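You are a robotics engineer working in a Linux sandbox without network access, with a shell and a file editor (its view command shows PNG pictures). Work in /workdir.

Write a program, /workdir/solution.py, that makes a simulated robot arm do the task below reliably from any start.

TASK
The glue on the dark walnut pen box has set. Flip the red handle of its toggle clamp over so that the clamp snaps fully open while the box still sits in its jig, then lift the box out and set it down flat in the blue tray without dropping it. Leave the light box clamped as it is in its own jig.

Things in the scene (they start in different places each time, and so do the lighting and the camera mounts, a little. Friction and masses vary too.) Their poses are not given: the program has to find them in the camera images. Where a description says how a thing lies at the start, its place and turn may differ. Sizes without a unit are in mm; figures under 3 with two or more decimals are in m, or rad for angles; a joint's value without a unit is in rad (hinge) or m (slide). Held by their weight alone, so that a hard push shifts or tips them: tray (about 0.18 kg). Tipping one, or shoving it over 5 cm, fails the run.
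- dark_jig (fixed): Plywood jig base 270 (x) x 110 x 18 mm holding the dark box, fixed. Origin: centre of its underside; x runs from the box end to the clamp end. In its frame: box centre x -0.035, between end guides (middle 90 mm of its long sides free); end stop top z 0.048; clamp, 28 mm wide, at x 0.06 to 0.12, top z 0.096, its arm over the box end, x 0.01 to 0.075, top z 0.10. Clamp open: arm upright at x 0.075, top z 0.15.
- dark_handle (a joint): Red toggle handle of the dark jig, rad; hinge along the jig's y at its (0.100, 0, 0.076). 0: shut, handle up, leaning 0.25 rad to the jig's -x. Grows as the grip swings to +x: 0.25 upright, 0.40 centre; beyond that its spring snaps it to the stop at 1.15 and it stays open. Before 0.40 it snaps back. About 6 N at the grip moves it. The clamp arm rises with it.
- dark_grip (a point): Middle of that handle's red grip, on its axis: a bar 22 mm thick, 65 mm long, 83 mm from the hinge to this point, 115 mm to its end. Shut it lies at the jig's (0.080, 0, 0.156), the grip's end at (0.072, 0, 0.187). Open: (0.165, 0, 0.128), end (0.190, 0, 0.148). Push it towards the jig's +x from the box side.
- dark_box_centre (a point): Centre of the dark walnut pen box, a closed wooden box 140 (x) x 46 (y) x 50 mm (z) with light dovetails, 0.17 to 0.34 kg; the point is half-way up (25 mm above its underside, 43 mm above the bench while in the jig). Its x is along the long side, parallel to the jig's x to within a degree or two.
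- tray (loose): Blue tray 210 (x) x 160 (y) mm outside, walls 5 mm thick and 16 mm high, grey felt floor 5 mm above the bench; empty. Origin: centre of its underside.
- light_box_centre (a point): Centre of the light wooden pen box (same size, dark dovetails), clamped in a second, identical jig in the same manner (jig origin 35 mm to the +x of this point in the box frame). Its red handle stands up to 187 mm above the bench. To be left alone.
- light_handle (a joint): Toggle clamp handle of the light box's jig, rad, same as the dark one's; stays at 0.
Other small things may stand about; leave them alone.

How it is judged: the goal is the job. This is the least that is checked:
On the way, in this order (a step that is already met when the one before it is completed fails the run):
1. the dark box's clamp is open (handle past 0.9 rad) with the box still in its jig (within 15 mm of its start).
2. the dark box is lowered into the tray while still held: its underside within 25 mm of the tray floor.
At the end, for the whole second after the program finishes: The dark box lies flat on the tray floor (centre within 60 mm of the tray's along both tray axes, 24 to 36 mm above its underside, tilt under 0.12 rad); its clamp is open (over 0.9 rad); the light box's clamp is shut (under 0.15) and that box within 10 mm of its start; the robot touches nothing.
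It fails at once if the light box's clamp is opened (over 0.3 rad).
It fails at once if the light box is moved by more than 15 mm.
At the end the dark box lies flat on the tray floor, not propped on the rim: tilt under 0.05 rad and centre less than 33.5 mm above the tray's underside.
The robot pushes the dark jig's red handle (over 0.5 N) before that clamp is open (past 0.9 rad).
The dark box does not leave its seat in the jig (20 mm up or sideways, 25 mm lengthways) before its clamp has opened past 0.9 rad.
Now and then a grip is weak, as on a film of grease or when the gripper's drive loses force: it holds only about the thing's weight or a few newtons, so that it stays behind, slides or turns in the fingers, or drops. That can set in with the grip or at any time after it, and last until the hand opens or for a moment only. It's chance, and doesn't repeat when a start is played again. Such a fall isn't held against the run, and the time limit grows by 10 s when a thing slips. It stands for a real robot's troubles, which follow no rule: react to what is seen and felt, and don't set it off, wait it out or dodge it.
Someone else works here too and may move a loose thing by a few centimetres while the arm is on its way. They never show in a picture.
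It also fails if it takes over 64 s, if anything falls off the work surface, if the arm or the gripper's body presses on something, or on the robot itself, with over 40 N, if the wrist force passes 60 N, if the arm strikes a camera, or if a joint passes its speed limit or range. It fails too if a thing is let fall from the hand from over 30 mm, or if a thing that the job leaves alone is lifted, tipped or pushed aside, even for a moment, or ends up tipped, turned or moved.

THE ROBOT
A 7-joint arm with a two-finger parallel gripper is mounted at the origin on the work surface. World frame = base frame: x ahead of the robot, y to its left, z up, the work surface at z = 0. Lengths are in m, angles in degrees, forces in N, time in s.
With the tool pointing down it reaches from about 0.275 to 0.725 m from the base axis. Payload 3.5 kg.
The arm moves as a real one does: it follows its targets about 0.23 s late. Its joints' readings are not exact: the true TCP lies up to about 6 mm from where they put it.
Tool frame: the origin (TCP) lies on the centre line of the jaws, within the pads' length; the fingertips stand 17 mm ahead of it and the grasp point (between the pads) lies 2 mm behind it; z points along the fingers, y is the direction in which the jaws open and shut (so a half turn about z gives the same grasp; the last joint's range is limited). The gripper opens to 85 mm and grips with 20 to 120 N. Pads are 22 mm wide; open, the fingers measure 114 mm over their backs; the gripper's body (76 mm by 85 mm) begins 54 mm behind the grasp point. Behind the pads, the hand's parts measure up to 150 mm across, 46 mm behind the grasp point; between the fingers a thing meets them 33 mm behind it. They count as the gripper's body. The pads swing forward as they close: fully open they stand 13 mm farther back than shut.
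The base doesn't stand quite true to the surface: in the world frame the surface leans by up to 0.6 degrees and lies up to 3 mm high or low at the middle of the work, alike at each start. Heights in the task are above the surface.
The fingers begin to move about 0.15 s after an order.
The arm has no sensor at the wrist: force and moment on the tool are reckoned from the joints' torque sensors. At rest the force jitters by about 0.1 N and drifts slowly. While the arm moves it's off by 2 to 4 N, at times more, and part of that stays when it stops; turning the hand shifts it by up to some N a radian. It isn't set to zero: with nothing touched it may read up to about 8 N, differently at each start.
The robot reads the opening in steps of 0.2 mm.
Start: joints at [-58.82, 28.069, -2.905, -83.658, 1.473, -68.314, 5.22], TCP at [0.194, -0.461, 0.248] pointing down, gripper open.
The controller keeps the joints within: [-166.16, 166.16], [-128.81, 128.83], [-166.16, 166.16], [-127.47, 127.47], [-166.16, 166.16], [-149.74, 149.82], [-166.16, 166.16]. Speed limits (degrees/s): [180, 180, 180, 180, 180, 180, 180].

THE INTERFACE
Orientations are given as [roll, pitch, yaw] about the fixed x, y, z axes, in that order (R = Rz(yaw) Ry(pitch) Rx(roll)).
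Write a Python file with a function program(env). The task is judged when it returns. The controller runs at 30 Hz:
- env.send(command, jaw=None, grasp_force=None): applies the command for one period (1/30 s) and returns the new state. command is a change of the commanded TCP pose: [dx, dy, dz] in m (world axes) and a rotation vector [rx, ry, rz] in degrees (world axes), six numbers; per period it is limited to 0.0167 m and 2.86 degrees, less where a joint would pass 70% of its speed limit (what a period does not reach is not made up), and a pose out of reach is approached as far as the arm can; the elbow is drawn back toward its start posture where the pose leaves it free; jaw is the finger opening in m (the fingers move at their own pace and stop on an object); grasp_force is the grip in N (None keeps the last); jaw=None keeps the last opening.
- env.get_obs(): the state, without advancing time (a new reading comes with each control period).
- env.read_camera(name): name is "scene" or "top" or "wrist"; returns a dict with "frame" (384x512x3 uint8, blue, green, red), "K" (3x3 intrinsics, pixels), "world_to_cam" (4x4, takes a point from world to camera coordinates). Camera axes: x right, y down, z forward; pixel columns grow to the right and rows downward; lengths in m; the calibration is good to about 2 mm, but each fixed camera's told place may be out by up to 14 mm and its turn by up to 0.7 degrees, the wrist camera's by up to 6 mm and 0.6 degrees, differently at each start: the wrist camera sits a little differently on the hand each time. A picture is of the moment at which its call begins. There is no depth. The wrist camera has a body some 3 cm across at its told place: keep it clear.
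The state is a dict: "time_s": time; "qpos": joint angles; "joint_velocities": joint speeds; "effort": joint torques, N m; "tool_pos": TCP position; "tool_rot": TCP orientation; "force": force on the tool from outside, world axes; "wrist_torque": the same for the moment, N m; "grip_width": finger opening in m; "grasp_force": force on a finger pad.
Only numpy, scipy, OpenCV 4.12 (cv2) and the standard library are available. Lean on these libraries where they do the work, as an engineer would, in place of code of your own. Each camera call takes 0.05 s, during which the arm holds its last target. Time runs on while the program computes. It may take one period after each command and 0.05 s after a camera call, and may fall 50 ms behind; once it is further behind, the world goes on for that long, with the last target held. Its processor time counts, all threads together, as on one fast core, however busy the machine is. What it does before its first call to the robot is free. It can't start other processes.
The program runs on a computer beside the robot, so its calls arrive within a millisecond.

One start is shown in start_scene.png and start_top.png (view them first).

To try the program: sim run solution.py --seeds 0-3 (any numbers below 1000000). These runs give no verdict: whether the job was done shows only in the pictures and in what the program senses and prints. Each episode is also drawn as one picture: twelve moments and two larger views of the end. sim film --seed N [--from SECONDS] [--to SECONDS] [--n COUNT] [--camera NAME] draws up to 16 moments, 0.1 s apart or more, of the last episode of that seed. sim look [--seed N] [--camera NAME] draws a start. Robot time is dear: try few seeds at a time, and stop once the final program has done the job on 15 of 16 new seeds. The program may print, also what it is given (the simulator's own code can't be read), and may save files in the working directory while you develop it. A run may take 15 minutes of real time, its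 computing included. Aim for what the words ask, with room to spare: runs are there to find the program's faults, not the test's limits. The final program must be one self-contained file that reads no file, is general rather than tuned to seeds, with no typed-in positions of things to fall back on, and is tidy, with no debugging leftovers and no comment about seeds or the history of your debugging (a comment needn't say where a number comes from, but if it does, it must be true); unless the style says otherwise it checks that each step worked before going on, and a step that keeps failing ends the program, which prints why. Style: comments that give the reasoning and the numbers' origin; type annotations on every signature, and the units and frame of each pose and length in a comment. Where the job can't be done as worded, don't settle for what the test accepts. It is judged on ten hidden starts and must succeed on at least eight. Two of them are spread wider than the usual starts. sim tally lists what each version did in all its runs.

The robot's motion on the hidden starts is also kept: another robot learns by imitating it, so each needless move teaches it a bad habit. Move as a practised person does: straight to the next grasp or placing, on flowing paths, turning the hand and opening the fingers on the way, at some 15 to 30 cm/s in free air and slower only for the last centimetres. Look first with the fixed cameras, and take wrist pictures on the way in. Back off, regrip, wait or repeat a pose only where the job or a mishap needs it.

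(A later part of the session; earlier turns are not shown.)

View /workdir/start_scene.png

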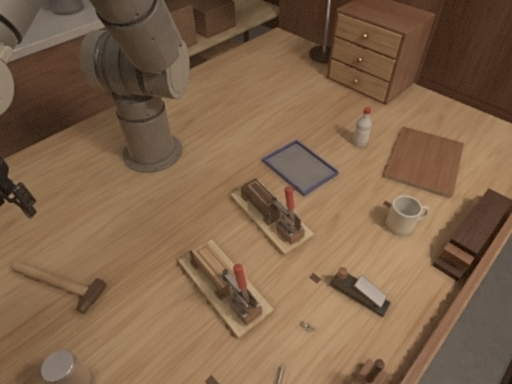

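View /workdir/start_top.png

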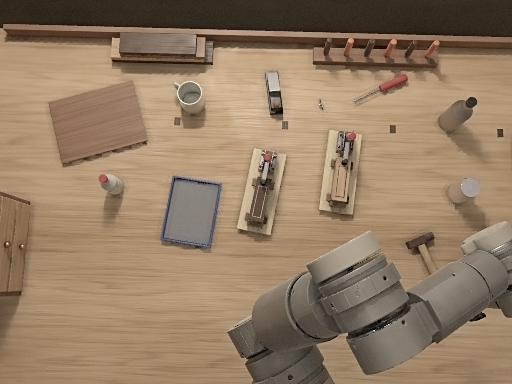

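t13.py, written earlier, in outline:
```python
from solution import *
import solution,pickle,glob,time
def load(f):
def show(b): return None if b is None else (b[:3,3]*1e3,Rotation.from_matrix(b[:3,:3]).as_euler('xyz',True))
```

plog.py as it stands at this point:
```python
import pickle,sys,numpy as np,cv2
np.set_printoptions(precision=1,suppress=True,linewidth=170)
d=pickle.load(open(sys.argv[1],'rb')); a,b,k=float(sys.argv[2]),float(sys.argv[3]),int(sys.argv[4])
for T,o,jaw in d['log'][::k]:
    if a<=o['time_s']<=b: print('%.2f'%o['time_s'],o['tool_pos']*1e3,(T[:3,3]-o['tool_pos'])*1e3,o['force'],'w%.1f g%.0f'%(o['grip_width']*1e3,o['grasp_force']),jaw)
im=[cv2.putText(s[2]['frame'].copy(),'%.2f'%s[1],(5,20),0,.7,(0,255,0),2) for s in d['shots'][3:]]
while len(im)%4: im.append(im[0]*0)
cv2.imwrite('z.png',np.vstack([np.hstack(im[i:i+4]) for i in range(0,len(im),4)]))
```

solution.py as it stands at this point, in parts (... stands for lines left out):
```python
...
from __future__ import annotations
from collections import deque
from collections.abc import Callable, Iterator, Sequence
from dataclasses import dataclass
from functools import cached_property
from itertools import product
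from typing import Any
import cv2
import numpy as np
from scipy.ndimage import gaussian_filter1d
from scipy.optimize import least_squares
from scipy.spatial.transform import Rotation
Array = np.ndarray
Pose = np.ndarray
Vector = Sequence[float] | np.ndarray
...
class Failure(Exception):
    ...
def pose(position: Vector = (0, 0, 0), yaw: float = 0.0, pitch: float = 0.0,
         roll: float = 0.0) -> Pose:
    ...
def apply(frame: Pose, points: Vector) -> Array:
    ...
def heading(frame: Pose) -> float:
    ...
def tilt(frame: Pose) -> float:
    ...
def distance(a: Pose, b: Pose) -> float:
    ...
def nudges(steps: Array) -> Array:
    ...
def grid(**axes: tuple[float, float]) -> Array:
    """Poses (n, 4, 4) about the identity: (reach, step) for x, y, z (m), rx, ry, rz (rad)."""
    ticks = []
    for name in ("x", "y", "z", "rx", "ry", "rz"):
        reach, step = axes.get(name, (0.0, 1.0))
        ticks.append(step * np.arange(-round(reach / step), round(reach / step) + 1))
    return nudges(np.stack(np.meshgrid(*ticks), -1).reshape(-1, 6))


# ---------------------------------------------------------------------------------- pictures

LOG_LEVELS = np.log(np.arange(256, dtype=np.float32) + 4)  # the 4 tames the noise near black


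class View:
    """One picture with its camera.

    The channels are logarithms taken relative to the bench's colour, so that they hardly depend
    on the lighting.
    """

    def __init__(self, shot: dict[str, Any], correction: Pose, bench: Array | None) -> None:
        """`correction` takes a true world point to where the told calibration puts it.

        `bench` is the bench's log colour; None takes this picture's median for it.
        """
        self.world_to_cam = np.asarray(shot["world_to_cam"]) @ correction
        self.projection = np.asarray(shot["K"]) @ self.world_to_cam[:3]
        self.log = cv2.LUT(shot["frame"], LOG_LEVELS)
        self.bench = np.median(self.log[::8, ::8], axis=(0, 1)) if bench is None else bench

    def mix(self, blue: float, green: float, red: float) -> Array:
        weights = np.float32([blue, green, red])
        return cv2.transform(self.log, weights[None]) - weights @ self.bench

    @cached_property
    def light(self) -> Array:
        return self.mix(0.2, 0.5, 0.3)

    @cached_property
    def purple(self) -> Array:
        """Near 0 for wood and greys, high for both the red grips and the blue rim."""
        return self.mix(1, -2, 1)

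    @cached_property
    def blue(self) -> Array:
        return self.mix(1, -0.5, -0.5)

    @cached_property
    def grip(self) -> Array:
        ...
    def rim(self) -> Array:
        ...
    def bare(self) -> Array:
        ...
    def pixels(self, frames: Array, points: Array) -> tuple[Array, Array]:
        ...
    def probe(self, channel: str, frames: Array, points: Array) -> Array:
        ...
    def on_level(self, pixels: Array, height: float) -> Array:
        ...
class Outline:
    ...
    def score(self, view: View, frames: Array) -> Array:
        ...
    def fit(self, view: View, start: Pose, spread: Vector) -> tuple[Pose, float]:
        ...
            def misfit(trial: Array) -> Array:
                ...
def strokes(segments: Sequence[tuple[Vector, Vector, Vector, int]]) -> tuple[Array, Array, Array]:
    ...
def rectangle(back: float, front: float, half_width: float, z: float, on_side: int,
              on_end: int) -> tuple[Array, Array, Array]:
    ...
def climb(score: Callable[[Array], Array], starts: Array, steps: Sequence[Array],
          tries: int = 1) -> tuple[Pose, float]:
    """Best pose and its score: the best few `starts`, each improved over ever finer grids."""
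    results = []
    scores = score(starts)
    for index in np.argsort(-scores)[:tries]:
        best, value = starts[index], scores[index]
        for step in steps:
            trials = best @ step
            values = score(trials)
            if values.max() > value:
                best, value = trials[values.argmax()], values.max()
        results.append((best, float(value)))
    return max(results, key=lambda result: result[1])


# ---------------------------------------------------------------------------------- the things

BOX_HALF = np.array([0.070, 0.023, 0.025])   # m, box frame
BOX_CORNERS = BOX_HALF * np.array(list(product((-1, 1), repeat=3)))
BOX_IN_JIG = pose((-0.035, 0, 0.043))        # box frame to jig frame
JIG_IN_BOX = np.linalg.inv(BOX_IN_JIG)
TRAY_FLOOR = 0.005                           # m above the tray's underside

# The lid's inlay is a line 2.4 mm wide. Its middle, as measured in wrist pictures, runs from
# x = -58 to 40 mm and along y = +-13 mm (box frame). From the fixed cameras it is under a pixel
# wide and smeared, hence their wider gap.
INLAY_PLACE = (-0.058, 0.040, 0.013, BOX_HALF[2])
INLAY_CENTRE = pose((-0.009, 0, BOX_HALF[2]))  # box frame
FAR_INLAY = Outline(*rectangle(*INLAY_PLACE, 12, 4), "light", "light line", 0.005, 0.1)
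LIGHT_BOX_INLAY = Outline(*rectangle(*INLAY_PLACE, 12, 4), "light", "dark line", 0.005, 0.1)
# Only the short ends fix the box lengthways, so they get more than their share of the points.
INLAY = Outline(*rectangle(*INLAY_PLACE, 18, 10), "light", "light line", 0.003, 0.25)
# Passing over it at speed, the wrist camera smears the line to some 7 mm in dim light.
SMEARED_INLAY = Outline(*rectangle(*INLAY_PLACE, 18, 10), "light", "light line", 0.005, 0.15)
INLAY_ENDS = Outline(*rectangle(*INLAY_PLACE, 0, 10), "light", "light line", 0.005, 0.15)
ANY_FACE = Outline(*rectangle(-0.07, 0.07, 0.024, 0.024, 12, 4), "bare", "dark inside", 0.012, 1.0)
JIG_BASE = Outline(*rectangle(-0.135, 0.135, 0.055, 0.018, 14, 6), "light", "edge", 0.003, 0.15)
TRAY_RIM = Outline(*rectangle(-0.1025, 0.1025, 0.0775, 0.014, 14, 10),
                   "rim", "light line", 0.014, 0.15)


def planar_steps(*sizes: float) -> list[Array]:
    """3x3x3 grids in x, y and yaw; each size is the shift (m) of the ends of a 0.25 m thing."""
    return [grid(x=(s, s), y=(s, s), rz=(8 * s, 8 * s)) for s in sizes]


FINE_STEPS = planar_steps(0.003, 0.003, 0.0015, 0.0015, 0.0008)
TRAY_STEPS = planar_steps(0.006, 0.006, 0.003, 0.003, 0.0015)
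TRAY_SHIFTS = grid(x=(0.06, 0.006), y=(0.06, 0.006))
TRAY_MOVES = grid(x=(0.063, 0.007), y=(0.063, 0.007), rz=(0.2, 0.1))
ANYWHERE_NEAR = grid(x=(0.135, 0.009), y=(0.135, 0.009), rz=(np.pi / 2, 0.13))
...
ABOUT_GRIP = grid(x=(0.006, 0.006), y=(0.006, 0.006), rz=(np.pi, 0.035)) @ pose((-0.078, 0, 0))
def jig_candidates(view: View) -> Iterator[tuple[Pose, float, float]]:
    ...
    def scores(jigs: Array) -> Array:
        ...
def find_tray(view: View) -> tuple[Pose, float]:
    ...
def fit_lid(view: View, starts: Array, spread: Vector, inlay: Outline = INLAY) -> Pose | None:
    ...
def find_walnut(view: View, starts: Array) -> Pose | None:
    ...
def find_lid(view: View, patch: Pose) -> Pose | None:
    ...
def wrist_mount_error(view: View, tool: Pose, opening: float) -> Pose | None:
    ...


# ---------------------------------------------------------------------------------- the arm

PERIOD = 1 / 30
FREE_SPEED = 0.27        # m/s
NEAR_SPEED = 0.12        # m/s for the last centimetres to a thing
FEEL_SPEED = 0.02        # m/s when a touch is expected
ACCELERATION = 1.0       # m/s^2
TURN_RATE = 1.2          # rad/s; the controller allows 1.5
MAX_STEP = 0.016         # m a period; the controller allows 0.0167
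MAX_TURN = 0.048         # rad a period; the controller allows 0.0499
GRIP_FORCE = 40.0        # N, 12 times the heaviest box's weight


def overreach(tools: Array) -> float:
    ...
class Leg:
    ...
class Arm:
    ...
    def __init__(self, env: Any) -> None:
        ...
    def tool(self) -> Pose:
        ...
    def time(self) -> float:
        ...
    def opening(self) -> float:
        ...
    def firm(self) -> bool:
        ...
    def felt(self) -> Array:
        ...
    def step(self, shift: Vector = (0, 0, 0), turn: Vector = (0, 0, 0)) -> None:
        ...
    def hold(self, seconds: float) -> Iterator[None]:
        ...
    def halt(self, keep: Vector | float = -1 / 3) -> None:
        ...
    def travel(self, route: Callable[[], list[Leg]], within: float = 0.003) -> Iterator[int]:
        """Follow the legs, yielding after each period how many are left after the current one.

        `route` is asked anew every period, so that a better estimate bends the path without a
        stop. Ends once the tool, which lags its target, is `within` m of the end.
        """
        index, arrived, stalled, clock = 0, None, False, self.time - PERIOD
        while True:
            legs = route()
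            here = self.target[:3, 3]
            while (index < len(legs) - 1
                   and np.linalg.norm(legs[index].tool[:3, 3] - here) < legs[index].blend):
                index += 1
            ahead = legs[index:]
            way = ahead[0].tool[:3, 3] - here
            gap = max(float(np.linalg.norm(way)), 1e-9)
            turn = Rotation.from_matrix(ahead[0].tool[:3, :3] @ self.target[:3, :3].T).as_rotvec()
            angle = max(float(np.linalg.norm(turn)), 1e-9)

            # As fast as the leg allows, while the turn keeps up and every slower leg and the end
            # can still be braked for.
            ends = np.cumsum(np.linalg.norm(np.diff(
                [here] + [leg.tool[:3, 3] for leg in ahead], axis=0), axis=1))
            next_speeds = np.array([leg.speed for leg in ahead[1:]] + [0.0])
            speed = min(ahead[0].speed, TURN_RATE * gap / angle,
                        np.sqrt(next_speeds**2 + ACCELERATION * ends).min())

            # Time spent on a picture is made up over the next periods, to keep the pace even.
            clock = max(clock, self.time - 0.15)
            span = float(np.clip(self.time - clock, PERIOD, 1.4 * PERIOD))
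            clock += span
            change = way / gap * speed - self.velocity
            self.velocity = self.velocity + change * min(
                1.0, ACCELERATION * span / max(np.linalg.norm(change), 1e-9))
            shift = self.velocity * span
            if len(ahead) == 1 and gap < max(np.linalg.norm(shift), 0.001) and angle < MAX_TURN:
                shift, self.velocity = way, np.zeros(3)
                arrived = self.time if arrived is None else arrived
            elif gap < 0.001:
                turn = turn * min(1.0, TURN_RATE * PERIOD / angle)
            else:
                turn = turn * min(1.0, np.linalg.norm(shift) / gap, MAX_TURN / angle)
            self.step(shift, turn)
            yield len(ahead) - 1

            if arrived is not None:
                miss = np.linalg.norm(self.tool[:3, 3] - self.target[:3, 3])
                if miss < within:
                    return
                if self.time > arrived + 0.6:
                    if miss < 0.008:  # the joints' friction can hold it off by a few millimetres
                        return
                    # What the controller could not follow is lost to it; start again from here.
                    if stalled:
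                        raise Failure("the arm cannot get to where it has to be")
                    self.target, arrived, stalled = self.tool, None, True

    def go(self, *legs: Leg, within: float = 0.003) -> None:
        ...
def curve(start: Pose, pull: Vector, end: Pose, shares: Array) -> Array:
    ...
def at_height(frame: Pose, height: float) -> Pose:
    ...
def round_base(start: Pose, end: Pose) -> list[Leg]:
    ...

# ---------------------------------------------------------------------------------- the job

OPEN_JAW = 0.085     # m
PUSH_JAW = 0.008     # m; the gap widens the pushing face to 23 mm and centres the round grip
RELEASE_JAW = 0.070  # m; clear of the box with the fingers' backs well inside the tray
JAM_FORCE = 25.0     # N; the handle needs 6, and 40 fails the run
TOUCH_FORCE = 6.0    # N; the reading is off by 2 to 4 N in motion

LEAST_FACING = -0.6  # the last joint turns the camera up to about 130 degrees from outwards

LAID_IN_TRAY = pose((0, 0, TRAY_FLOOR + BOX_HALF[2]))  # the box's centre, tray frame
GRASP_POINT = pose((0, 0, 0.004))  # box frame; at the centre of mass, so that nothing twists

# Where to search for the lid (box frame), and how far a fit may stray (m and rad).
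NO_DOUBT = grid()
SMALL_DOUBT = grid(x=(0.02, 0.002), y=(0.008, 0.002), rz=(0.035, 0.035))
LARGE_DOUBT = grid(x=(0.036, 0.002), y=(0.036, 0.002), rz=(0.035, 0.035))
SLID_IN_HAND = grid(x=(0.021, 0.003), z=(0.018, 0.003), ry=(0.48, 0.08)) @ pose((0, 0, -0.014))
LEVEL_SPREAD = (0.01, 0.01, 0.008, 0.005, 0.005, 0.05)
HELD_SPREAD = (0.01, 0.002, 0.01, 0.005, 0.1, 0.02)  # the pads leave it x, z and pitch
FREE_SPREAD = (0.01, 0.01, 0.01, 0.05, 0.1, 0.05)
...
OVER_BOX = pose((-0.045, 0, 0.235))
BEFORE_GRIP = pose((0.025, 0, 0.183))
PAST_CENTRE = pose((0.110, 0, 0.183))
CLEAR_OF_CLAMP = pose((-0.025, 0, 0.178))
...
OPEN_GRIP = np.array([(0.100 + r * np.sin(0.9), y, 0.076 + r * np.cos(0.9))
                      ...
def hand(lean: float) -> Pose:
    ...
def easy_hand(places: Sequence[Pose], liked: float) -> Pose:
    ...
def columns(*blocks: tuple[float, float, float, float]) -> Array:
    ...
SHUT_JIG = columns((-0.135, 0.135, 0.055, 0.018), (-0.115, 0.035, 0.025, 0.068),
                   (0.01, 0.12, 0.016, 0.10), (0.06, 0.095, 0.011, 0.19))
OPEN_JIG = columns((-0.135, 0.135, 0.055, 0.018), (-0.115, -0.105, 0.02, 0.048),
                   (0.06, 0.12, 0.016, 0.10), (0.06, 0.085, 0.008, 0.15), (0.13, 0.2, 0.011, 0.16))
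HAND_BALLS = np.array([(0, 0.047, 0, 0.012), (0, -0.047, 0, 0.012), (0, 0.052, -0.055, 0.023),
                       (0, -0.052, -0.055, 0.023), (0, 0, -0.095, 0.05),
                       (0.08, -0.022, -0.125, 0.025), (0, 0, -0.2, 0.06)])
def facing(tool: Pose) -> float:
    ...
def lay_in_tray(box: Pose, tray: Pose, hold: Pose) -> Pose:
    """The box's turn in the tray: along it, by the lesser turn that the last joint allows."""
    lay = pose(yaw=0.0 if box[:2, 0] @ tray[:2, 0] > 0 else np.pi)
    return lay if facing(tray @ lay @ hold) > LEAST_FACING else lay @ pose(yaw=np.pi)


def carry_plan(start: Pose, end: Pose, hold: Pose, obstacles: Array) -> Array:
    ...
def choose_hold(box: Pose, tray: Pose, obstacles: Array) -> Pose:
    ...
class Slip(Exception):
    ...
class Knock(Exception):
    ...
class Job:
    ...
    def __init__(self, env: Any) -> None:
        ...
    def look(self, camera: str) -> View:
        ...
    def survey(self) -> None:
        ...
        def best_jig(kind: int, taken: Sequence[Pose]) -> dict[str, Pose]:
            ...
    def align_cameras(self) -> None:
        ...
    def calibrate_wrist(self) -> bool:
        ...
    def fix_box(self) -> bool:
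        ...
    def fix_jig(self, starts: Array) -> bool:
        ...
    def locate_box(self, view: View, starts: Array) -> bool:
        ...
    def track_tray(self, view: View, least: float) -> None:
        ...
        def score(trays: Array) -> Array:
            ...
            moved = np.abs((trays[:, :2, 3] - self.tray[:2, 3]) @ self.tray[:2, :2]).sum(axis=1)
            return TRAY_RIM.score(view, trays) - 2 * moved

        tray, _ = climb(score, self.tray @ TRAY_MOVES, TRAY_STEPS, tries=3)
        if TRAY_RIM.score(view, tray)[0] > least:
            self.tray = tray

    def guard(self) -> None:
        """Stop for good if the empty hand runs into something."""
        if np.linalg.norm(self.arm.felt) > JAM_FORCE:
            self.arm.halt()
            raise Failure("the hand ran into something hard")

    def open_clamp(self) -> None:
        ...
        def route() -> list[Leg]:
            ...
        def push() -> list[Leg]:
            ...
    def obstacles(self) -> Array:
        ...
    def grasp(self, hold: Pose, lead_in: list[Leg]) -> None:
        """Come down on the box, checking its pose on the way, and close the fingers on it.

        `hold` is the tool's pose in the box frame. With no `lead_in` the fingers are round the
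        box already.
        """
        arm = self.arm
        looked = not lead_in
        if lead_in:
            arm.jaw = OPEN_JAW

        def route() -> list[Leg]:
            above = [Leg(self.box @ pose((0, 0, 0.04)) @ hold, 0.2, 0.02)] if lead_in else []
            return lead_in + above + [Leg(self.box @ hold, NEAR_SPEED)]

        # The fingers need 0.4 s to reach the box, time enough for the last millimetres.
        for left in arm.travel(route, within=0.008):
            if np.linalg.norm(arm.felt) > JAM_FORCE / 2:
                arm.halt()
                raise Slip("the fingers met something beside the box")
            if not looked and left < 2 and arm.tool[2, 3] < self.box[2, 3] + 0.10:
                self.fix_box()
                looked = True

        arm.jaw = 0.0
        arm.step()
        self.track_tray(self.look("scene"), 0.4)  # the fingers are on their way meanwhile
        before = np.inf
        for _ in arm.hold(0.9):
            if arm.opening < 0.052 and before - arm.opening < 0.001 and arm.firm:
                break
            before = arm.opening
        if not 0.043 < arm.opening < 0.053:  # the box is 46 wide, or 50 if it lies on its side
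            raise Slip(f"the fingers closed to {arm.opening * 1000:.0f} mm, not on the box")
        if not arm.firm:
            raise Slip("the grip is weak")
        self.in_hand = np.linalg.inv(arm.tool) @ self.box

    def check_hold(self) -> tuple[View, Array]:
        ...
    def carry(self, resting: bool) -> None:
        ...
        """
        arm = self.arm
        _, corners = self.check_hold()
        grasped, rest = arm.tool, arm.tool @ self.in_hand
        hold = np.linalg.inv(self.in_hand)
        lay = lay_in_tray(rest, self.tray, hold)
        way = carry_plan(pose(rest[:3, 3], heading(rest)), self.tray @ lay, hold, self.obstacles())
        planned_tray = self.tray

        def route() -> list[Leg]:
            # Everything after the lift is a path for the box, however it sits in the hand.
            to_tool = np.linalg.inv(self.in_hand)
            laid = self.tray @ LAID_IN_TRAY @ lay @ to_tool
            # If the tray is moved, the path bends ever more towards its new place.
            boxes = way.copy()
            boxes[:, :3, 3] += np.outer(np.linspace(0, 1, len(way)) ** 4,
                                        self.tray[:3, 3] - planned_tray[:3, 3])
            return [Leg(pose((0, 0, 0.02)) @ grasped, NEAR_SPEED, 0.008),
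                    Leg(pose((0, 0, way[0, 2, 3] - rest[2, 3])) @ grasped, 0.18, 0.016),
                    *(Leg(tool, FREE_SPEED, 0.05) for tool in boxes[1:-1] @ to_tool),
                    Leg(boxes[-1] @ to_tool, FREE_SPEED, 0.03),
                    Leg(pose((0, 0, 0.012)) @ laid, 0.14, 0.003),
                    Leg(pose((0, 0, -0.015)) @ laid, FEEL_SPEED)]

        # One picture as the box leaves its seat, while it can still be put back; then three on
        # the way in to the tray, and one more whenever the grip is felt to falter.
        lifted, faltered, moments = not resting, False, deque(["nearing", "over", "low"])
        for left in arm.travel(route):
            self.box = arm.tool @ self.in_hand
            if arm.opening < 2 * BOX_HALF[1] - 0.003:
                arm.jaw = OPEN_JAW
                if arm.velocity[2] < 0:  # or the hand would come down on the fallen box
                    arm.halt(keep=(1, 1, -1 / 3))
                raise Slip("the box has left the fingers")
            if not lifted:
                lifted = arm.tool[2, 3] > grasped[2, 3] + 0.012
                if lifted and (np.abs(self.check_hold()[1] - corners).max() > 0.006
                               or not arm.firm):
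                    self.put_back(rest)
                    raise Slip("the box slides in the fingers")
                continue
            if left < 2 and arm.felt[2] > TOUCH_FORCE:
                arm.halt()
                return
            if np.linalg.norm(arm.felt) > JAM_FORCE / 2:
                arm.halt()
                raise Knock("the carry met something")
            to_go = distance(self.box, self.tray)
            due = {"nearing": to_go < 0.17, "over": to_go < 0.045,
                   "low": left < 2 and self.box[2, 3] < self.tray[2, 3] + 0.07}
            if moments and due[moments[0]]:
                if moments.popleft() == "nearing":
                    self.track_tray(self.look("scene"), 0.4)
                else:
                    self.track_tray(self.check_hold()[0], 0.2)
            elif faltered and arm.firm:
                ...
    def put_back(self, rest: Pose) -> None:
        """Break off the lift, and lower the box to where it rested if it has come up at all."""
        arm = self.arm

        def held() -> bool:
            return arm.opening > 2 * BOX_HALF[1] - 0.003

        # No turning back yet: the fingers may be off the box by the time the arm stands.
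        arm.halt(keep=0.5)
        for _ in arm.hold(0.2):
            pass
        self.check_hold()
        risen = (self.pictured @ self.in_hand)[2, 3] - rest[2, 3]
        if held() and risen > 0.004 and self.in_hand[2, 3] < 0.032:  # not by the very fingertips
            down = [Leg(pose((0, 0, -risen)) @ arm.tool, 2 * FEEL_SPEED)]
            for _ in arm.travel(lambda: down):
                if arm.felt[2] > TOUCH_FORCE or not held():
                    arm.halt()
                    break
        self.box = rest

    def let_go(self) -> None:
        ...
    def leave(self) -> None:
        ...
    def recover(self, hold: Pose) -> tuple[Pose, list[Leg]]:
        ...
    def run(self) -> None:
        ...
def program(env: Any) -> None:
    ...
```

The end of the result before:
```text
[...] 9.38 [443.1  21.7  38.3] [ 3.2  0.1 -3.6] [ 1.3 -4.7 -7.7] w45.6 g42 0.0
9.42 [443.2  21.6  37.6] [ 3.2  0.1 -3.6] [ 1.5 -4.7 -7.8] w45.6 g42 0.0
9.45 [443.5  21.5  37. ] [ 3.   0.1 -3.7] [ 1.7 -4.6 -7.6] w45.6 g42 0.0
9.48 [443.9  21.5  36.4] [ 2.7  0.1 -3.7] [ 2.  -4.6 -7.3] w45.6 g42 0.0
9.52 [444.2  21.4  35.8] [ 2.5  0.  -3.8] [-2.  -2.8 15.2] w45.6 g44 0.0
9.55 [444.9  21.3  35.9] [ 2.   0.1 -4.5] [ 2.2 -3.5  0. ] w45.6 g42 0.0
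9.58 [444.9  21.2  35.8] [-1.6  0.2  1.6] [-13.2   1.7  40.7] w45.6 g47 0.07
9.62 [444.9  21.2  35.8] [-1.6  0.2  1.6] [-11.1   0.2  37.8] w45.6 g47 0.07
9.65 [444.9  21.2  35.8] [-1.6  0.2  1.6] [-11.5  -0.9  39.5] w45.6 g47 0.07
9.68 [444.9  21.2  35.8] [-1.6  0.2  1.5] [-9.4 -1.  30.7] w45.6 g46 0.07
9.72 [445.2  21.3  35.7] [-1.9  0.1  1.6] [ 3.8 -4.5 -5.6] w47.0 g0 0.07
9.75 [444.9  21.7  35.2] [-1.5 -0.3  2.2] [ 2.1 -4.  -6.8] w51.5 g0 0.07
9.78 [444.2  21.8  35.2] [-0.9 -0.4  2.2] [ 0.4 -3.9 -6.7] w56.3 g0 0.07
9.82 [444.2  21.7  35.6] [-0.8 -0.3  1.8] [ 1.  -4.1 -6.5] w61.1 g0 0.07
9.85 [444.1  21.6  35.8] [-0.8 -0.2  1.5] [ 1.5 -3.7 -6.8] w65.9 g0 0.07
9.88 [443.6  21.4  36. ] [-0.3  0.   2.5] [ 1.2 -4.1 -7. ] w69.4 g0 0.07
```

```bash
cd /workdir; cat > t16.py <<'E'
from t13 import *
View.warm=property(lambda v:-v.blue)
O=Outline(*rectangle(-.105,.105,.08,.016,14,10),"warm","dark inside",0.004,0.4)
R=[]
for f in sorted(glob.glob('data/r_*')):
    d=pickle.load(open(f,'rb')); L=load(f)
    if len(L)<7: continue
    t,v,T,st=L[-2]; tray=L[-1][3]['tray']; ih=L[-1][3]['in_hand']
    lg=[o for _,o,j in d['log'] if o['time_s']>t and j==0.0]
    if not lg or abs(ih[2,3]-.005)>.012: continue
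    o=lg[-1]; r=np.radians(o['tool_rot']); B=pose(o['tool_pos'],r[2],r[1],r[0])@ih
    b,sh=O.fit(v,tray,(.005,.005,.008,.003,.003,.03))
    seen=fit_lid(v,(T@ih)[None],HELD_SPREAD); dz=(seen-T@ih)[2,3] if seen is not None else 0
    e=[(B[2,3]-.03-x)*1e3 for x in(tray[2,3],b[2,3],b[2,3]-dz)]; R.append(e)
    print(f[7:-4].ljust(9),np.array(e),'%.2f'%sh,(b-tray)[:2,3]*1e3)
print(np.mean(R,0),np.std(R,0))
E
OPENBLAS_NUM_THREADS=1 python3 t16.py
```

```text
352_366   [ 0.1 -1.4  0.7] 0.27 [-0.2 -2.1]
429_-298  [7.5 2.6 2.7] 0.65 [ 3.9 -3.4]
435_351   [-0.8 -0.   0.3] 0.35 [-2.4 -2.6]
445_250   [7.3 7.6 7.6] 0.60 [-0.1  2. ]
456_319   [2.3 4.3 4.8] 0.27 [-0.9 -1.5]
461_-327  [1.7 0.5 0.4] 0.62 [ 0.9 -0.5]
467_-90   [1.7 1.1 1.5] 0.50 [-0.5 -0.9]
472_5     [8.1 6.4 6.5] 0.56 [2.9 1.6]
479_8     [2.6 4.  3.7] 0.46 [-0.1 -1.2]
485_-273  [4.5 1.7 2.1] 0.60 [ 3.6 -2.8]
489_323   [1.4 0.1 0.1] 0.54 [ 5.1 -0. ]
491_280   [1.5 1.7 1.7] 0.42 [-5.  -1.1]
494_309   [1.2 1.3 2.2] 0.40 [-0.2 -0.5]
503_-304  [2.2 0.8 0.7] 0.62 [3.6 0.7]
508_-362  [4.  1.6 0.2] 0.56 [-0.3  1. ]
523_-286  [-1.2 -1.4  0.3] 0.42 [-3.3 -0.4]
523_323   [-1.8 -0.7  0.4] 0.48 [0.  0.9]
523_68    [0.9 0.  0.6] 0.58 [-0.4 -1.2]
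526_-6    [2.3 1.3 1.4] 0.62 [2.2 0.6]
532_325   [1.7 0.8 0.5] 0.58 [ 3.6 -2.1]
543_-258  [1.  0.7 0.6] 0.50 [ 5.4 -1.4]
546_40    [-2.1 -2.1 -0.8] 0.48 [0.7 1.7]
550_-129  [1.2 2.1 1.7] 0.35 [-0.   0.2]
550_-299  [ 0.1 -0.9  0.6] 0.62 [2.  0.4]
551_-127  [-1.2 -1.9  0.6] 0.54 [1.5 1.1]
555_-105  [-1.5 -0.8  0. ] 0.58 [0.9 1.5]
570_116   [ 0.1 -0.7 -0.6] 0.58 [4.  0.5]
572_128   [-0.5 -1.1 -0.1] 0.58 [-0.6  0.5]
573_238   [-2.3 -1.8 -0.2] 0.48 [0.2 1.4]
588_-153  [-1.1 -1.1  1.6] 0.58 [0.3 0.3]
597_153   [3.4 0.8 0.7] 0.60 [-0.8 -1.7]
[1.4 0.8 1.4] [2.7 2.3 1.9]
```

```bash
cd /workdir; python3 - <<'E'
s=open('solution.py').read()
def rep(a,b,n=1):
    global s
    assert a in s,a
    s=s.replace(a,b) if n==0 else s.replace(a,b,n)
def cut(a,b,new):
    global s
    i=s.index(a); j=s.index(b,i) if b else len(s); s=s[:i]+new+s[j:]
rep('''    @cached_property
    def grip(''','''    @cached_property
    def warm(self) -> Array:
        return -self.blue

    @cached_property
    def grip(''')
rep('''"rim", "light line", 0.014, 0.15)
''','''"rim", "light line", 0.014, 0.15)
TRAY_EDGE = Outline(*rectangle(-0.105, 0.105, 0.08, 0.016, 14, 10),
                    "warm", "dark inside", 0.004, 0.4)
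''')
cut("FEEL_SPEED = ","ACCELERATION","FEEL_SPEED = 0.01        # m/s; a touch is as stiff as 25 N/mm, and the arm stops 0.1 s late\n")
cut("TOUCH_FORCE = ","\nLEAST_FACING",'''KNOCK_FORCE = 10.0   # N; the reading is off by 2 to 4 N in motion, at times more
TOUCH_FORCE = 4.0    # N; creeping, the reading is steady to within 1 N
''')
rep("JAM_FORCE / 2","KNOCK_FORCE",0)
rep('''GRASP_POINT = ''','''# One end comes down 3.5 mm before the other: the box gives way between the pads, for a soft touch.
END_FIRST = pose(pitch=0.025)
GRASP_POINT = ''')
rep('''    def guard(self)''','''    def gauge_floor(self, view: View, corners: Array) -> bool:
        """Set the tray's height against the held box's `corners` (m, tool frame) in this view.

        The bench's lean leaves the floor's height 10 mm in doubt; the rim's size in the picture
        brings that down to about 3 mm. False if too little of the rim is made out.
        """
        tray, share = TRAY_EDGE.fit(view, self.tray, (0.005, 0.005, 0.008, 0.003, 0.003, 0.03))
        bias = self.pictured[2, :3] @ (corners.mean(axis=0) - self.in_hand[:3, 3])
        sure = self.lid_up and share > 0.25 and abs(tray[2, 3] - self.tray[2, 3]) < 0.012
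        if sure:
            self.tray = at_height(self.tray, tray[2, 3] - bias)
        return sure

    def guard(self)''')
rep("        planned_tray = self.tray\n","        planned_tray = self.tray\n        creep = 0.012  # m above the floor at which the feeling begins\n")
rep("laid = self.tray @ LAID_IN_TRAY @ lay @ to_tool","laid = self.tray @ LAID_IN_TRAY @ lay @ END_FIRST @ to_tool")
rep("Leg(pose((0, 0, 0.012)) @ laid, 0.14, 0.003)","Leg(pose((0, 0, creep)) @ laid, 0.14, 0.001)")
rep("Leg(pose((0, 0, -0.015)) @ laid","Leg(pose((0, 0, -0.010)) @ laid")
rep("            if left < 2 and arm.felt[2] > TOUCH_FORCE:\n","            gap = self.box[2, 3] - (self.tray @ LAID_IN_TRAY)[2, 3]\n            if left == 0 and arm.felt[2] > (TOUCH_FORCE if gap < creep + 0.003 else KNOCK_FORCE):\n")
cut('            due = {"nearing"','            elif faltered','''            due = {"nearing": to_go < 0.17, "over": to_go < 0.08, "low": left < 2 and gap < 0.05}
            if moments and due[moments[0]]:
                moment = moments.popleft()
                if moment == "nearing":
                    self.track_tray(self.look("scene"), 0.4)
                    continue
                view, corners = self.check_hold()
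                self.track_tray(view, 0.25)
                if moment == "low" and self.gauge_floor(view, corners):
                    creep = 0.005
''')
cut("            down = [Leg(","        self.box = rest",'''            down = [Leg(pose((0, 0, 0.003 - risen)) @ arm.tool, NEAR_SPEED / 2)]
            for _ in arm.travel(lambda: down):
                if arm.felt[2] > KNOCK_FORCE or not held():
                    arm.halt()
                    break
''')
rep("if held() and risen > 0.004 and","if held() and risen > 0.006 and")
rep("lower the box to where it rested if it has come up at all.","lower the box to 3 mm above where it rested.")
open('solution.py','w').write(s)
E
cat solution.py rec.py > dev.py; sim run dev.py --seeds 22,24,26,28 > o.txt; grep -v "drawn\|  hold\|  tray t\|  jig t.*True\|  box t.*True\|printed" o.txt;  python3 plog.py data/r_546_40.pkl 7.0 9.4 2
```

```text
seed 22: ran (11.62 s, 0.05 s of it while the program computed)
  peaks (forces smoothed over 0.04 s; joint_speed as a share of its limit): {'wrist_N': 11.01, 'joint_speed': 0.26}
      let go t=9.17 z above expected 1.6
    done: the clamp is open and the dark box lies in the tray
    data/r_574_238.pkl yaw 16 jigz 3.0 tray [0.451 0.022]
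      final [-0.6  0.3 32. ] yaw -179.1 tilt 1.1
seed 24: ran (10.82 s, 0.06 s of it while the program computed)
  peaks (forces smoothed over 0.04 s; joint_speed as a share of its limit): {'wrist_N': 10.17, 'joint_speed': 0.24}; upsets: ['tray was moved 35 mm at 6.6 s']
      let go t=8.38 z above expected 1.7
    done: the clamp is open and the dark box lies in the tray
    data/r_523_-286.pkl yaw -12 jigz 2.6 tray [0.451 0.143]
      final [ 2.1  2.5 31.8] yaw -178.8 tilt 1.4
seed 26: ran (10.59 s, 0.09 s of it while the program computed)
  peaks (forces smoothed over 0.04 s; joint_speed as a share of its limit): {'wrist_N': 10.76, 'joint_speed': 0.27}
      let go t=8.14 z above expected 4.7
    done: the clamp is open and the dark box lies in the tray
    data/r_472_5.pkl yaw 23 jigz 0.2 tray [ 0.56 -0.21]
      final [ 0.2  3.3 33.7] yaw -179.3 tilt 1.0
seed 28: ran (11.03 s)
  peaks (forces smoothed over 0.04 s; joint_speed as a share of its limit): {'wrist_N': 10.55, 'joint_speed': 0.23}
      let go t=8.58 z above expected 1.2
    done: the clamp is open and the dark box lies in the tray
    data/r_546_40.pkl yaw 6 jigz 3.0 tray [ 0.429 -0.181]
      final [-1.5 -2.3 31.7] yaw 1.4 tilt 1.5
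4 run
7.00 [490.2 -19.2 110. ] [-16.7 -45.5  -7.5] [-2.6  4.3  3.1] w45.6 g42 0.0
7.12 [480.  -47.4 106.1] [-12.5 -34.   -5.8] [-4.2  3.7  3.9] w45.6 g42 0.0
7.18 [474.3 -63.  104.2] [-13.9 -38.8  -6.1] [-5.4  3.   5. ] w45.6 g42 0.0
7.25 [470.  -75.2 102.7] [-17.9 -50.2  -6.9] [-2.7  6.3  2.9] w45.6 g42 0.0
7.32 [464.7 -92.1 101.1] [-19.3 -52.7  -7. ] [-2.5  5.3  3.2] w45.6 g42 0.0
7.38 [ 457.8 -111.6   99.2] [-17.7 -48.2  -6.3] [-4.7  4.6  3. ] w45.6 g42 0.0
7.50 [ 446.9 -142.8   97. ] [-10.8 -28.8  -7.2] [-4.6  3.1  3. ] w45.6 g42 0.0
7.57 [ 442.6 -155.4   96.2] [-10.  -26.2 -14.7] [-4.2  2.8  4.7] w45.6 g42 0.0
7.63 [ 438.7 -165.4   93.3] [ -7.  -18.9 -23.4] [-5.   3.8  4.6] w45.6 g42 0.0
7.70 [ 434.7 -174.3   87.3] [ -3.   -9.9 -26.2] [-5.2  1.9  5. ] w45.6 g42 0.0
7.82 [ 432.  -181.2   72.1] [ -1.1  -2.7 -18.7] [-3.4  4.9  2.7] w45.6 g42 0.0
7.88 [ 431.  -182.    64.5] [ -2.4  -1.3 -20.4] [-4.   5.2  4.4] w45.6 g42 0.0
7.95 [ 432.  -183.    58.3] [ -4.3   0.  -17.9] [-2.9  3.8  5.5] w45.6 g42 0.0
8.02 [ 431.2 -182.9   51.7] [ -3.5  -0.1 -11.9] [-3.5  3.4  4.4] w45.6 g42 0.0
8.08 [ 428.9 -181.9   46.2] [-1.2 -1.1 -7.1] [-4.9  4.1  3.7] w45.6 g42 0.0
8.15 [ 427.8 -181.7   43. ] [-0.1 -1.3 -4.5] [-4.6  5.1  2.9] w45.6 g42 0.0
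8.22 [ 427.6 -182.7   41.5] [ 0.1 -0.3 -3.7] [-4.4  5.   3.1] w45.6 g42 0.0
8.28 [ 427.2 -183.5   40.5] [ 0.5  0.5 -3.3] [-4.6  5.   3.3] w45.6 g42 0.0
8.35 [ 426.8 -183.7   39.5] [ 0.9  0.7 -3. ] [-4.7  5.7  3.1] w45.6 g42 0.0
8.42 [ 426.4 -183.5   38.5] [ 1.2  0.6 -2.7] [-4.2  5.6  3. ] w45.6 g42 0.0
8.48 [ 426.  -183.3   37.5] [ 1.6  0.3 -2.4] [-4.   4.8  3.5] w45.6 g42 0.0
8.55 [ 425.7 -183.3   36.7] [ 2.   0.3 -2.3] [-5.3  5.2 10.7] w45.6 g43 0.0
8.62 [ 425.8 -183.5   36.4] [-0.7  0.1  1.2] [-6.   5.2 13.5] w45.6 g43 0.07
8.68 [ 425.8 -183.6   36.1] [-0.8  0.2  1.5] [-4.1  5.4 11.2] w45.6 g43 0.07
8.75 [ 425.6 -183.6   36.3] [-0.6  0.2  1.3] [-3.3  4.5  6.5] w47.0 g0 0.07
8.82 [ 424.8 -183.9   36.2] [0.2 0.5 1.4] [-4.   4.4  6.1] w56.3 g0 0.07
8.88 [ 424.6 -184.1   36.7] [0.4 0.7 0.9] [-3.7  4.1  6.3] w65.9 g0 0.07
8.95 [ 424.1 -184.    37. ] [1.  0.5 3.9] [-3.9  3.9  6. ] w69.9 g0 0.07
9.02 [ 423.3 -183.7   37.7] [ 1.7  0.3 11.1] [-3.5  3.5  5. ] w70.1 g0 0.07
9.08 [ 422.1 -183.2   40. ] [ 2.9 -0.2 20.9] [-3.8  3.9  4.8] w70.1 g0 0.07
9.15 [ 421.9 -183.2   45.7] [ 3.2 -0.2 28.5] [-4.1  3.6  4. ] w70.1 g0 0.07
9.22 [ 422.6 -183.3   55.1] [ 2.4 -0.1 32.5] [-3.8  2.5  4.2] w70.1 g0 0.07
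9.28 [ 423.4 -183.2   66.3] [ 1.7 -0.2 34.6] [-5.6  2.8  4.4] w70.1 g0 0.07
9.35 [ 423.7 -183.3   78.4] [ 1.4 -0.2 34.7] [-5.2  3.8  4.4] w70.1 g0 0.07
```

```bash
cd /workdir; sed -i 's/if left == 0 and arm.felt\[2\] >/if left < 2 and arm.felt[2] >/' solution.py
for s in $(seq 100 159); do for c in top scene; do p=$(sim look --seed $s --camera $c | cut -d' ' -f2); mv $p looks/${c}_$s.png; done; done
cat > t17.py <<'E'
from solution import *
import pickle
np.set_printoptions(precision=2,suppress=True)
d=pickle.load(open('data/start_3.pkl','rb')); ims=[]
for s in range(100,160):
    out=[]
    for c in('top','scene'):
        f=cv2.imread(f'looks/{c}_{s}.png'); v=View(dict(d[c],frame=f),np.eye(4),None); J=list(jig_candidates(v)); T,sc=find_tray(v)
        D=sorted([j[1] for j in J]+[0,0])[::-1]; L=sorted([j[2] for j in J]+[0,0])[::-1]
        out.append('D %.2f/%.2f L %.2f/%.2f T %.2f n%d'%(D[0],D[1],L[0],L[1],sc,len(J)))
        if c=='top':
            ims.append(cv2.resize(f[90:300,80:480],None,fx=.8,fy=.8,interpolation=cv2.INTER_AREA)); j=max(J,key=lambda j:j[1])[0]; out.append('r%.2f y%4.0f'%(np.hypot(*j[:2,3]),np.degrees(heading(j))))
    print(s,*out,sep=' | ')
cv2.imwrite('z.png',np.vstack([np.hstack(ims[i:i+6]) for i in range(0,60,6)]))
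E
OPENBLAS_NUM_THREADS=1 python3 t17.py
```

View /workdir/z.png

```text
100 | D 0.97/0.01 L 0.92/0.08 T 0.64 n4 | r0.61 y -16 | D 0.38/0.01 L 0.56/0.05 T 0.48 n3
101 | D 0.91/0.01 L 0.85/0.05 T 0.88 n4 | r0.49 y  12 | D 0.45/0.01 L 0.46/0.07 T 0.78 n4
102 | D 0.95/0.01 L 0.91/0.08 T 0.56 n4 | r0.46 y   7 | D 0.61/0.02 L 0.30/0.12 T 0.56 n3
103 | D 0.93/0.00 L 0.74/0.08 T 0.61 n4 | r0.63 y   3 | D 0.47/0.02 L 0.70/0.12 T 0.50 n3
104 | D 0.95/0.11 L 0.88/0.05 T 0.70 n5 | r0.46 y  11 | D 0.75/0.02 L 0.72/0.03 T 0.82 n3
105 | D 0.66/0.09 L 0.93/0.13 T 0.89 n4 | r0.54 y -21 | D 0.69/0.00 L 0.57/0.03 T 0.81 n3
106 | D 0.93/0.01 L 0.88/0.09 T 0.69 n3 | r0.51 y  11 | D 0.71/0.02 L 0.16/0.14 T 0.90 n4
107 | D 0.99/0.01 L 0.84/0.09 T 0.83 n4 | r0.52 y  -5 | D 0.56/0.07 L 0.50/0.11 T 0.90 n5
108 | D 0.98/0.03 L 0.88/0.11 T 0.78 n4 | r0.54 y -32 | D 0.67/0.03 L 0.61/0.22 T 0.95 n4
109 | D 0.97/0.02 L 0.92/0.14 T 0.95 n4 | r0.50 y  18 | D 0.42/0.05 L 0.67/0.20 T 0.94 n6
110 | D 0.97/0.10 L 0.92/0.15 T 0.93 n4 | r0.59 y   3 | D 0.46/0.01 L 0.61/0.15 T 0.89 n3
111 | D 0.98/0.07 L 0.83/0.07 T 0.76 n4 | r0.57 y  17 | D 0.65/0.00 L 0.71/0.03 T 0.92 n3
112 | D 0.85/0.01 L 0.94/0.08 T 0.84 n4 | r0.58 y  -2 | D 0.76/0.00 L 0.48/0.03 T 0.93 n3
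113 | D 0.97/0.01 L 0.93/0.09 T 0.49 n4 | r0.53 y  14 | D 0.43/0.08 L 0.56/0.17 T 0.45 n9
114 | D 0.85/0.01 L 0.83/0.07 T 0.73 n4 | r0.53 y  -4 | D 0.65/0.03 L 0.58/0.03 T 0.72 n4
115 | D 0.93/0.02 L 0.88/0.07 T 0.70 n4 | r0.55 y  27 | D 0.47/0.28 L 0.13/0.04 T 0.73 n4
116 | D 0.85/0.06 L 0.83/0.07 T 0.86 n4 | r0.62 y -22 | D 0.88/0.25 L 0.07/0.03 T 0.74 n3
117 | D 0.61/0.01 L 0.84/0.12 T 0.83 n4 | r0.47 y   5 | D 0.62/0.01 L 0.48/0.00 T 0.74 n3
118 | D 0.97/0.01 L 0.73/0.08 T 0.84 n4 | r0.55 y -14 | D 0.50/0.00 L 0.65/0.03 T 0.79 n3
119 | D 0.82/0.41 L 0.70/0.11 T 0.80 n5 | r0.60 y   6 | D 0.80/0.04 L 0.54/0.23 T 0.88 n9
120 | D 0.85/0.03 L 0.65/0.08 T 0.77 n4 | r0.57 y  -4 | D 0.74/0.00 L 0.50/0.03 T 0.89 n3
121 | D 0.87/0.02 L 0.91/0.08 T 0.85 n4 | r0.51 y   3 | D 0.76/0.03 L 0.60/0.08 T 0.88 n4
122 | D 0.88/0.02 L 0.72/0.09 T 0.65 n4 | r0.64 y -34 | D 0.67/0.01 L 0.76/0.04 T 0.91 n4
123 | D 0.94/0.00 L 0.88/0.12 T 0.73 n4 | r0.54 y -29 | D 0.68/0.02 L 0.25/0.08 T 0.79 n4
124 | D 0.92/0.01 L 0.83/0.07 T 0.76 n4 | r0.52 y -13 | D 0.76/0.22 L 0.04/0.02 T 0.83 n3
125 | D 0.99/0.00 L 0.64/0.07 T 0.86 n4 | r0.53 y  24 | D 0.34/0.01 L 0.76/0.11 T 0.84 n3
126 | D 0.89/0.01 L 0.94/0.08 T 0.67 n4 | r0.55 y   0 | D 0.81/0.00 L 0.30/0.04 T 0.94 n3
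127 | D 0.96/0.01 L 0.69/0.12 T 0.83 n4 | r0.52 y  -3 | D 0.54/0.04 L 0.51/0.03 T 0.57 n3
128 | D 0.99/0.00 L 0.92/0.08 T 0.80 n4 | r0.59 y -12 | D 0.87/0.00 L 0.61/0.04 T 0.81 n3
129 | D 0.95/0.08 L 0.52/0.00 T 0.68 n4 | r0.56 y   4 | D 0.67/0.03 L 0.52/0.11 T 0.44 n5
130 | D 0.89/0.11 L 0.86/0.09 T 0.62 n4 | r0.52 y -21 | D 0.76/0.03 L 0.38/0.00 T 0.83 n3
131 | D 0.91/0.08 L 0.84/0.11 T 0.75 n4 | r0.57 y  -7 | D 0.44/0.01 L 0.56/0.14 T 0.49 n3
132 | D 0.89/0.01 L 0.27/0.19 T 0.62 n4 | r0.51 y  10 | D 0.78/0.00 L 0.68/0.02 T 0.85 n3
133 | D 0.96/0.01 L 0.75/0.06 T 0.63 n4 | r0.56 y  13 | D 0.56/0.02 L 0.68/0.10 T 0.49 n4
134 | D 0.59/0.01 L 0.73/0.07 T 0.81 n4 | r0.55 y   6 | D 0.67/0.00 L 0.62/0.02 T 0.47 n3
135 | D 0.97/0.02 L 0.91/0.12 T 0.87 n4 | r0.53 y  27 | D 0.52/0.16 L 0.01/0.00 T 0.78 n3
136 | D 0.94/0.01 L 0.91/0.14 T 0.80 n4 | r0.58 y  15 | D 0.03/0.01 L 0.49/0.38 T 0.49 n4
137 | D 0.91/0.07 L 0.93/0.10 T 0.56 n4 | r0.58 y   8 | D 0.87/0.01 L 0.58/0.03 T 0.90 n3
138 | D 0.94/0.12 L 0.85/0.07 T 0.60 n4 | r0.50 y  -7 | D 0.66/0.03 L 0.55/0.00 T 0.73 n3
139 | D 0.81/0.01 L 0.81/0.06 T 0.73 n4 | r0.60 y   8 | D 0.73/0.00 L 0.55/0.07 T 0.76 n3
140 | D 0.34/0.02 L 0.89/0.14 T 0.78 n4 | r0.45 y  10 | D 0.76/0.02 L 0.29/0.13 T 0.92 n3
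141 | D 0.94/0.03 L 0.84/0.06 T 0.86 n4 | r0.49 y  -3 | D 0.65/0.04 L 0.79/0.01 T 0.68 n3
142 | D 0.92/0.08 L 0.87/0.07 T 0.89 n4 | r0.62 y  -6 | D 0.78/0.01 L 0.22/0.10 T 0.62 n5
143 | D 0.93/0.00 L 0.87/0.07 T 0.87 n4 | r0.46 y  23 | D 0.72/0.00 L 0.51/0.01 T 0.99 n3
144 | D 1.00/0.02 L 0.08/0.02 T 0.77 n3 | r0.51 y -16 | D 0.66/0.02 L 0.27/0.07 T 0.71 n4
145 | D 0.97/0.09 L 0.81/0.15 T 0.68 n5 | r0.45 y  -4 | D 0.61/0.01 L 0.60/0.21 T 0.80 n4
146 | D 0.84/0.01 L 0.69/0.09 T 0.73 n4 | r0.50 y   4 | D 0.64/0.00 L 0.32/0.03 T 0.95 n3
147 | D 0.69/0.01 L 0.88/0.09 T 0.73 n4 | r0.50 y -12 | D 0.77/0.01 L 0.27/0.04 T 0.62 n3
148 | D 0.98/0.10 L 0.83/0.10 T 0.72 n4 | r0.43 y   0 | D 0.62/0.01 L 0.29/0.09 T 0.92 n3
149 | D 0.92/0.00 L 0.81/0.08 T 0.83 n4 | r0.50 y  -8 | D 0.72/0.00 L 0.74/0.02 T 0.92 n3
150 | D 0.87/0.10 L 0.85/0.08 T 0.77 n4 | r0.58 y  12 | D 0.41/0.00 L 0.57/0.04 T 0.90 n3
151 | D 0.00/0.00 L 0.09/0.00 T 0.61 n1 | r0.85 y  93 | D 0.71/0.00 L 0.56/0.04 T 0.94 n3
152 | D 0.90/0.08 L 0.88/0.13 T 0.55 n4 | r0.61 y  -8 | D 0.74/0.01 L 0.18/0.07 T 0.47 n3
153 | D 0.84/0.01 L 0.83/0.11 T 0.86 n4 | r0.50 y  16 | D 0.76/0.02 L 0.33/0.14 T 0.67 n4
154 | D 0.98/0.12 L 0.92/0.03 T 0.84 n4 | r0.59 y  22 | D 0.40/0.02 L 0.38/0.08 T 0.83 n3
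155 | D 0.89/0.05 L 0.80/0.15 T 0.71 n4 | r0.50 y -18 | D 0.58/0.04 L 0.22/0.12 T 0.79 n4
156 | D 0.94/0.40 L 0.92/0.09 T 0.75 n5 | r0.57 y -22 | D 0.73/0.00 L 0.17/0.12 T 1.00 n3
157 | D 0.96/0.15 L 0.84/0.02 T 0.76 n4 | r0.57 y   6 | D 0.32/0.00 L 0.55/0.03 T 0.95 n3
158 | D 0.92/0.00 L 0.55/0.16 T 0.70 n3 | r0.56 y -11 | D 0.77/0.03 L 0.70/0.33 T 0.75 n5
159 | D 0.89/0.01 L 0.80/0.10 T 0.83 n4 | r0.52 y -14 | D 0.55/0.00 L 0.48/0.05 T 0.84 n3
```

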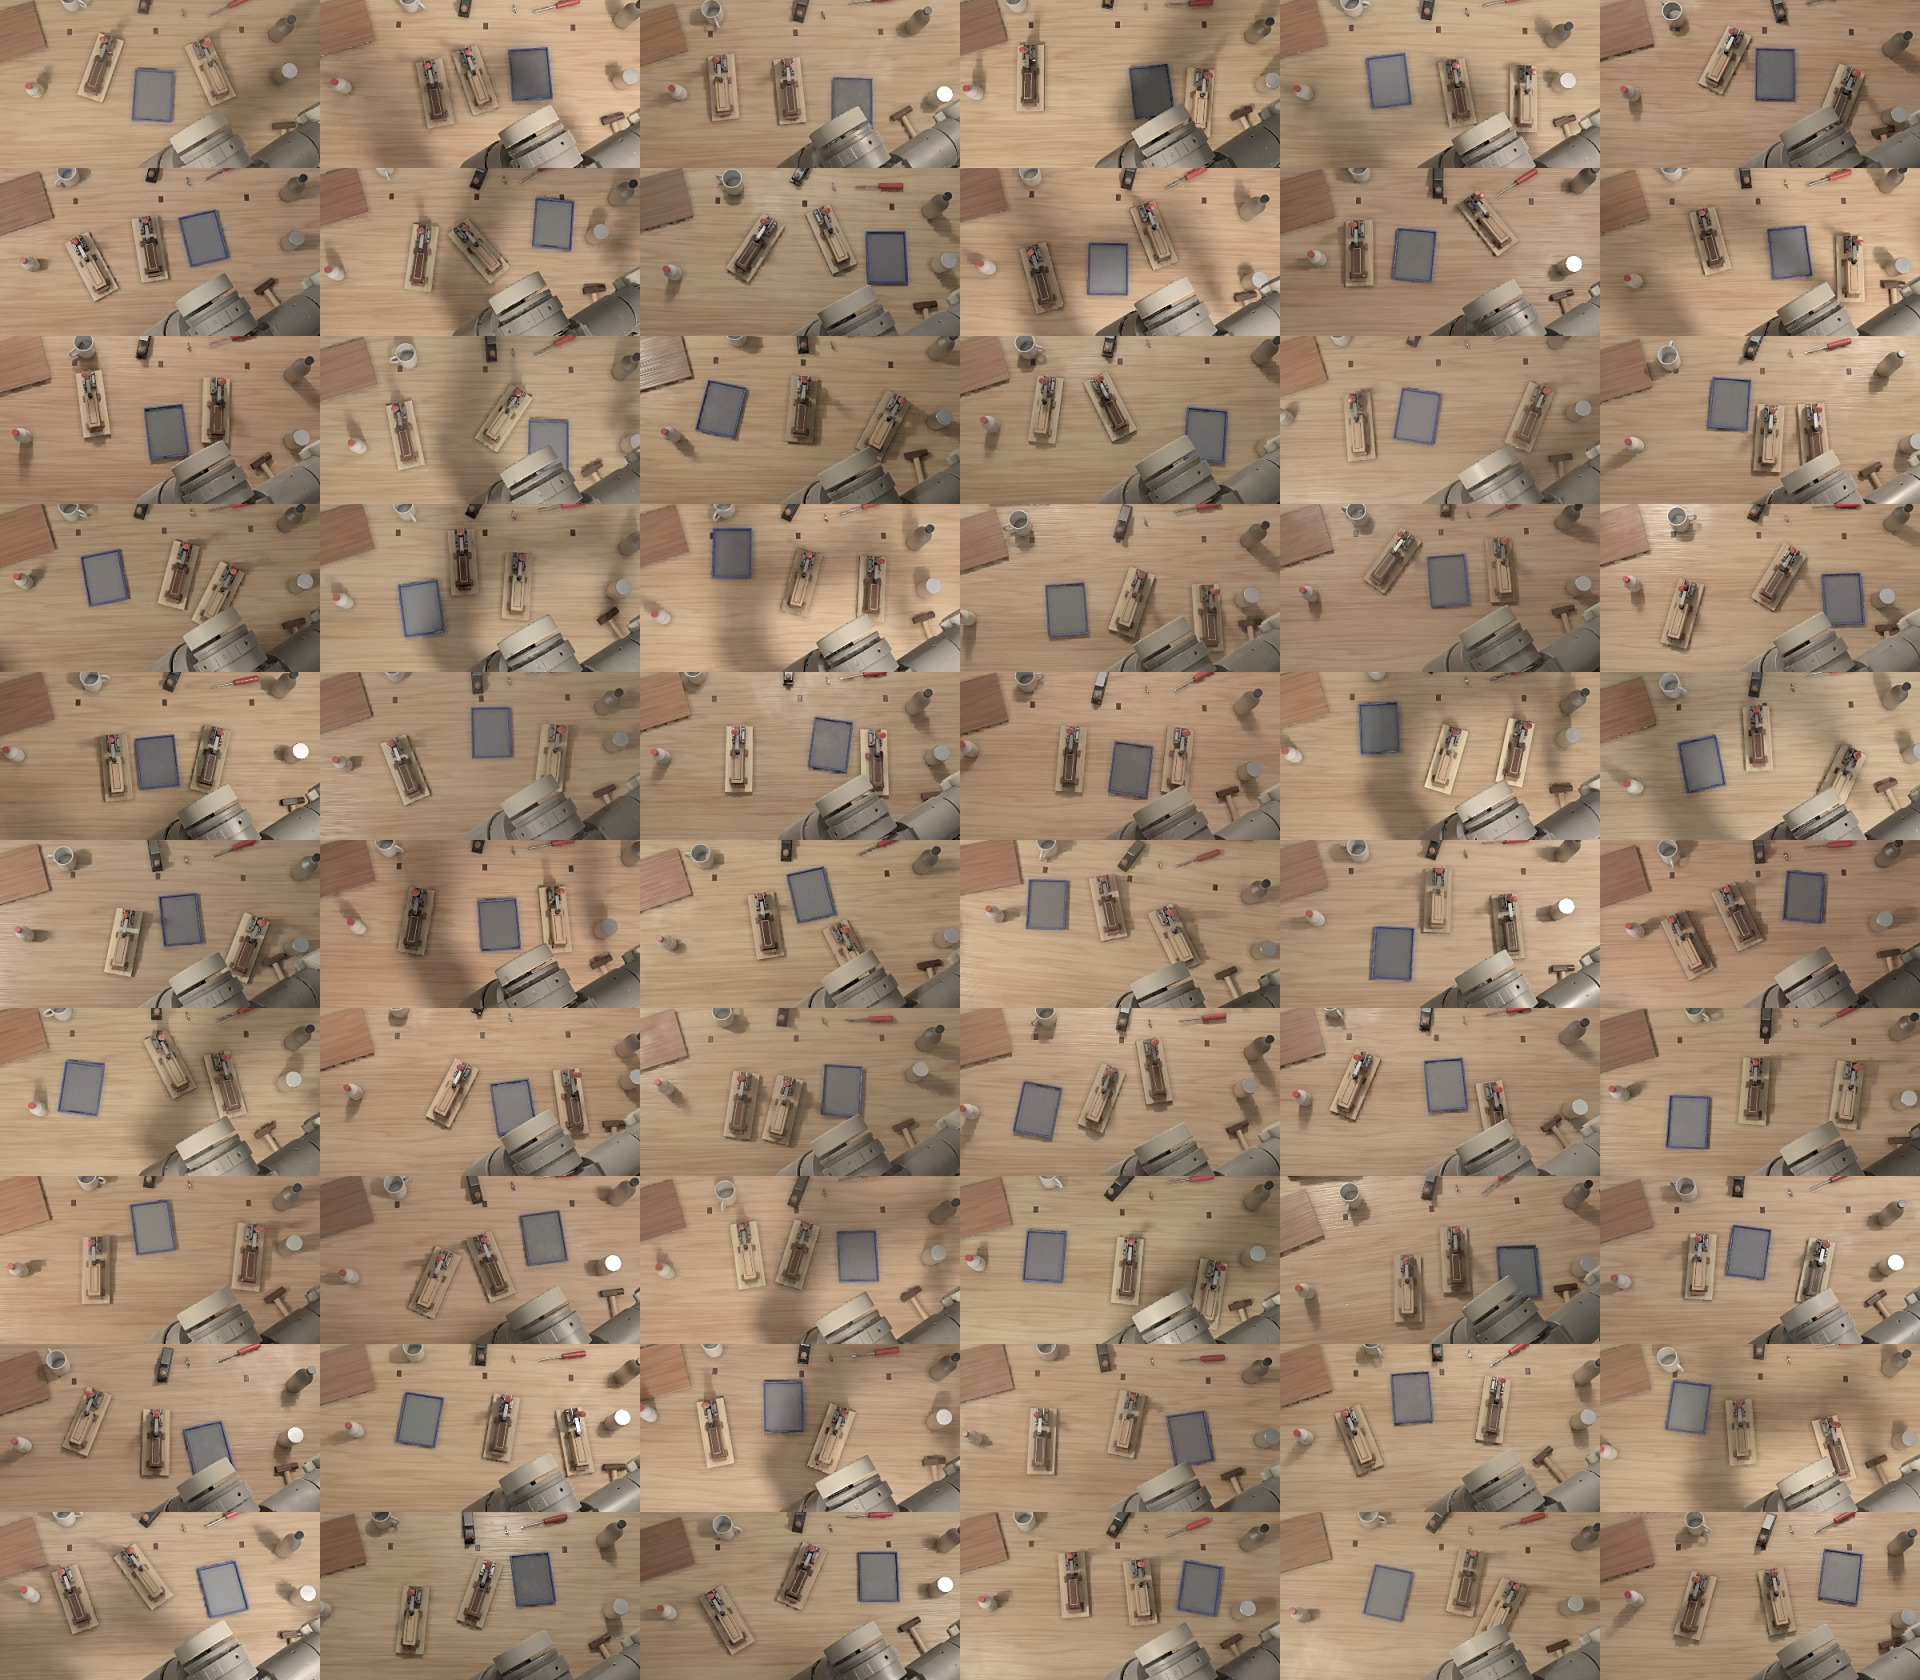

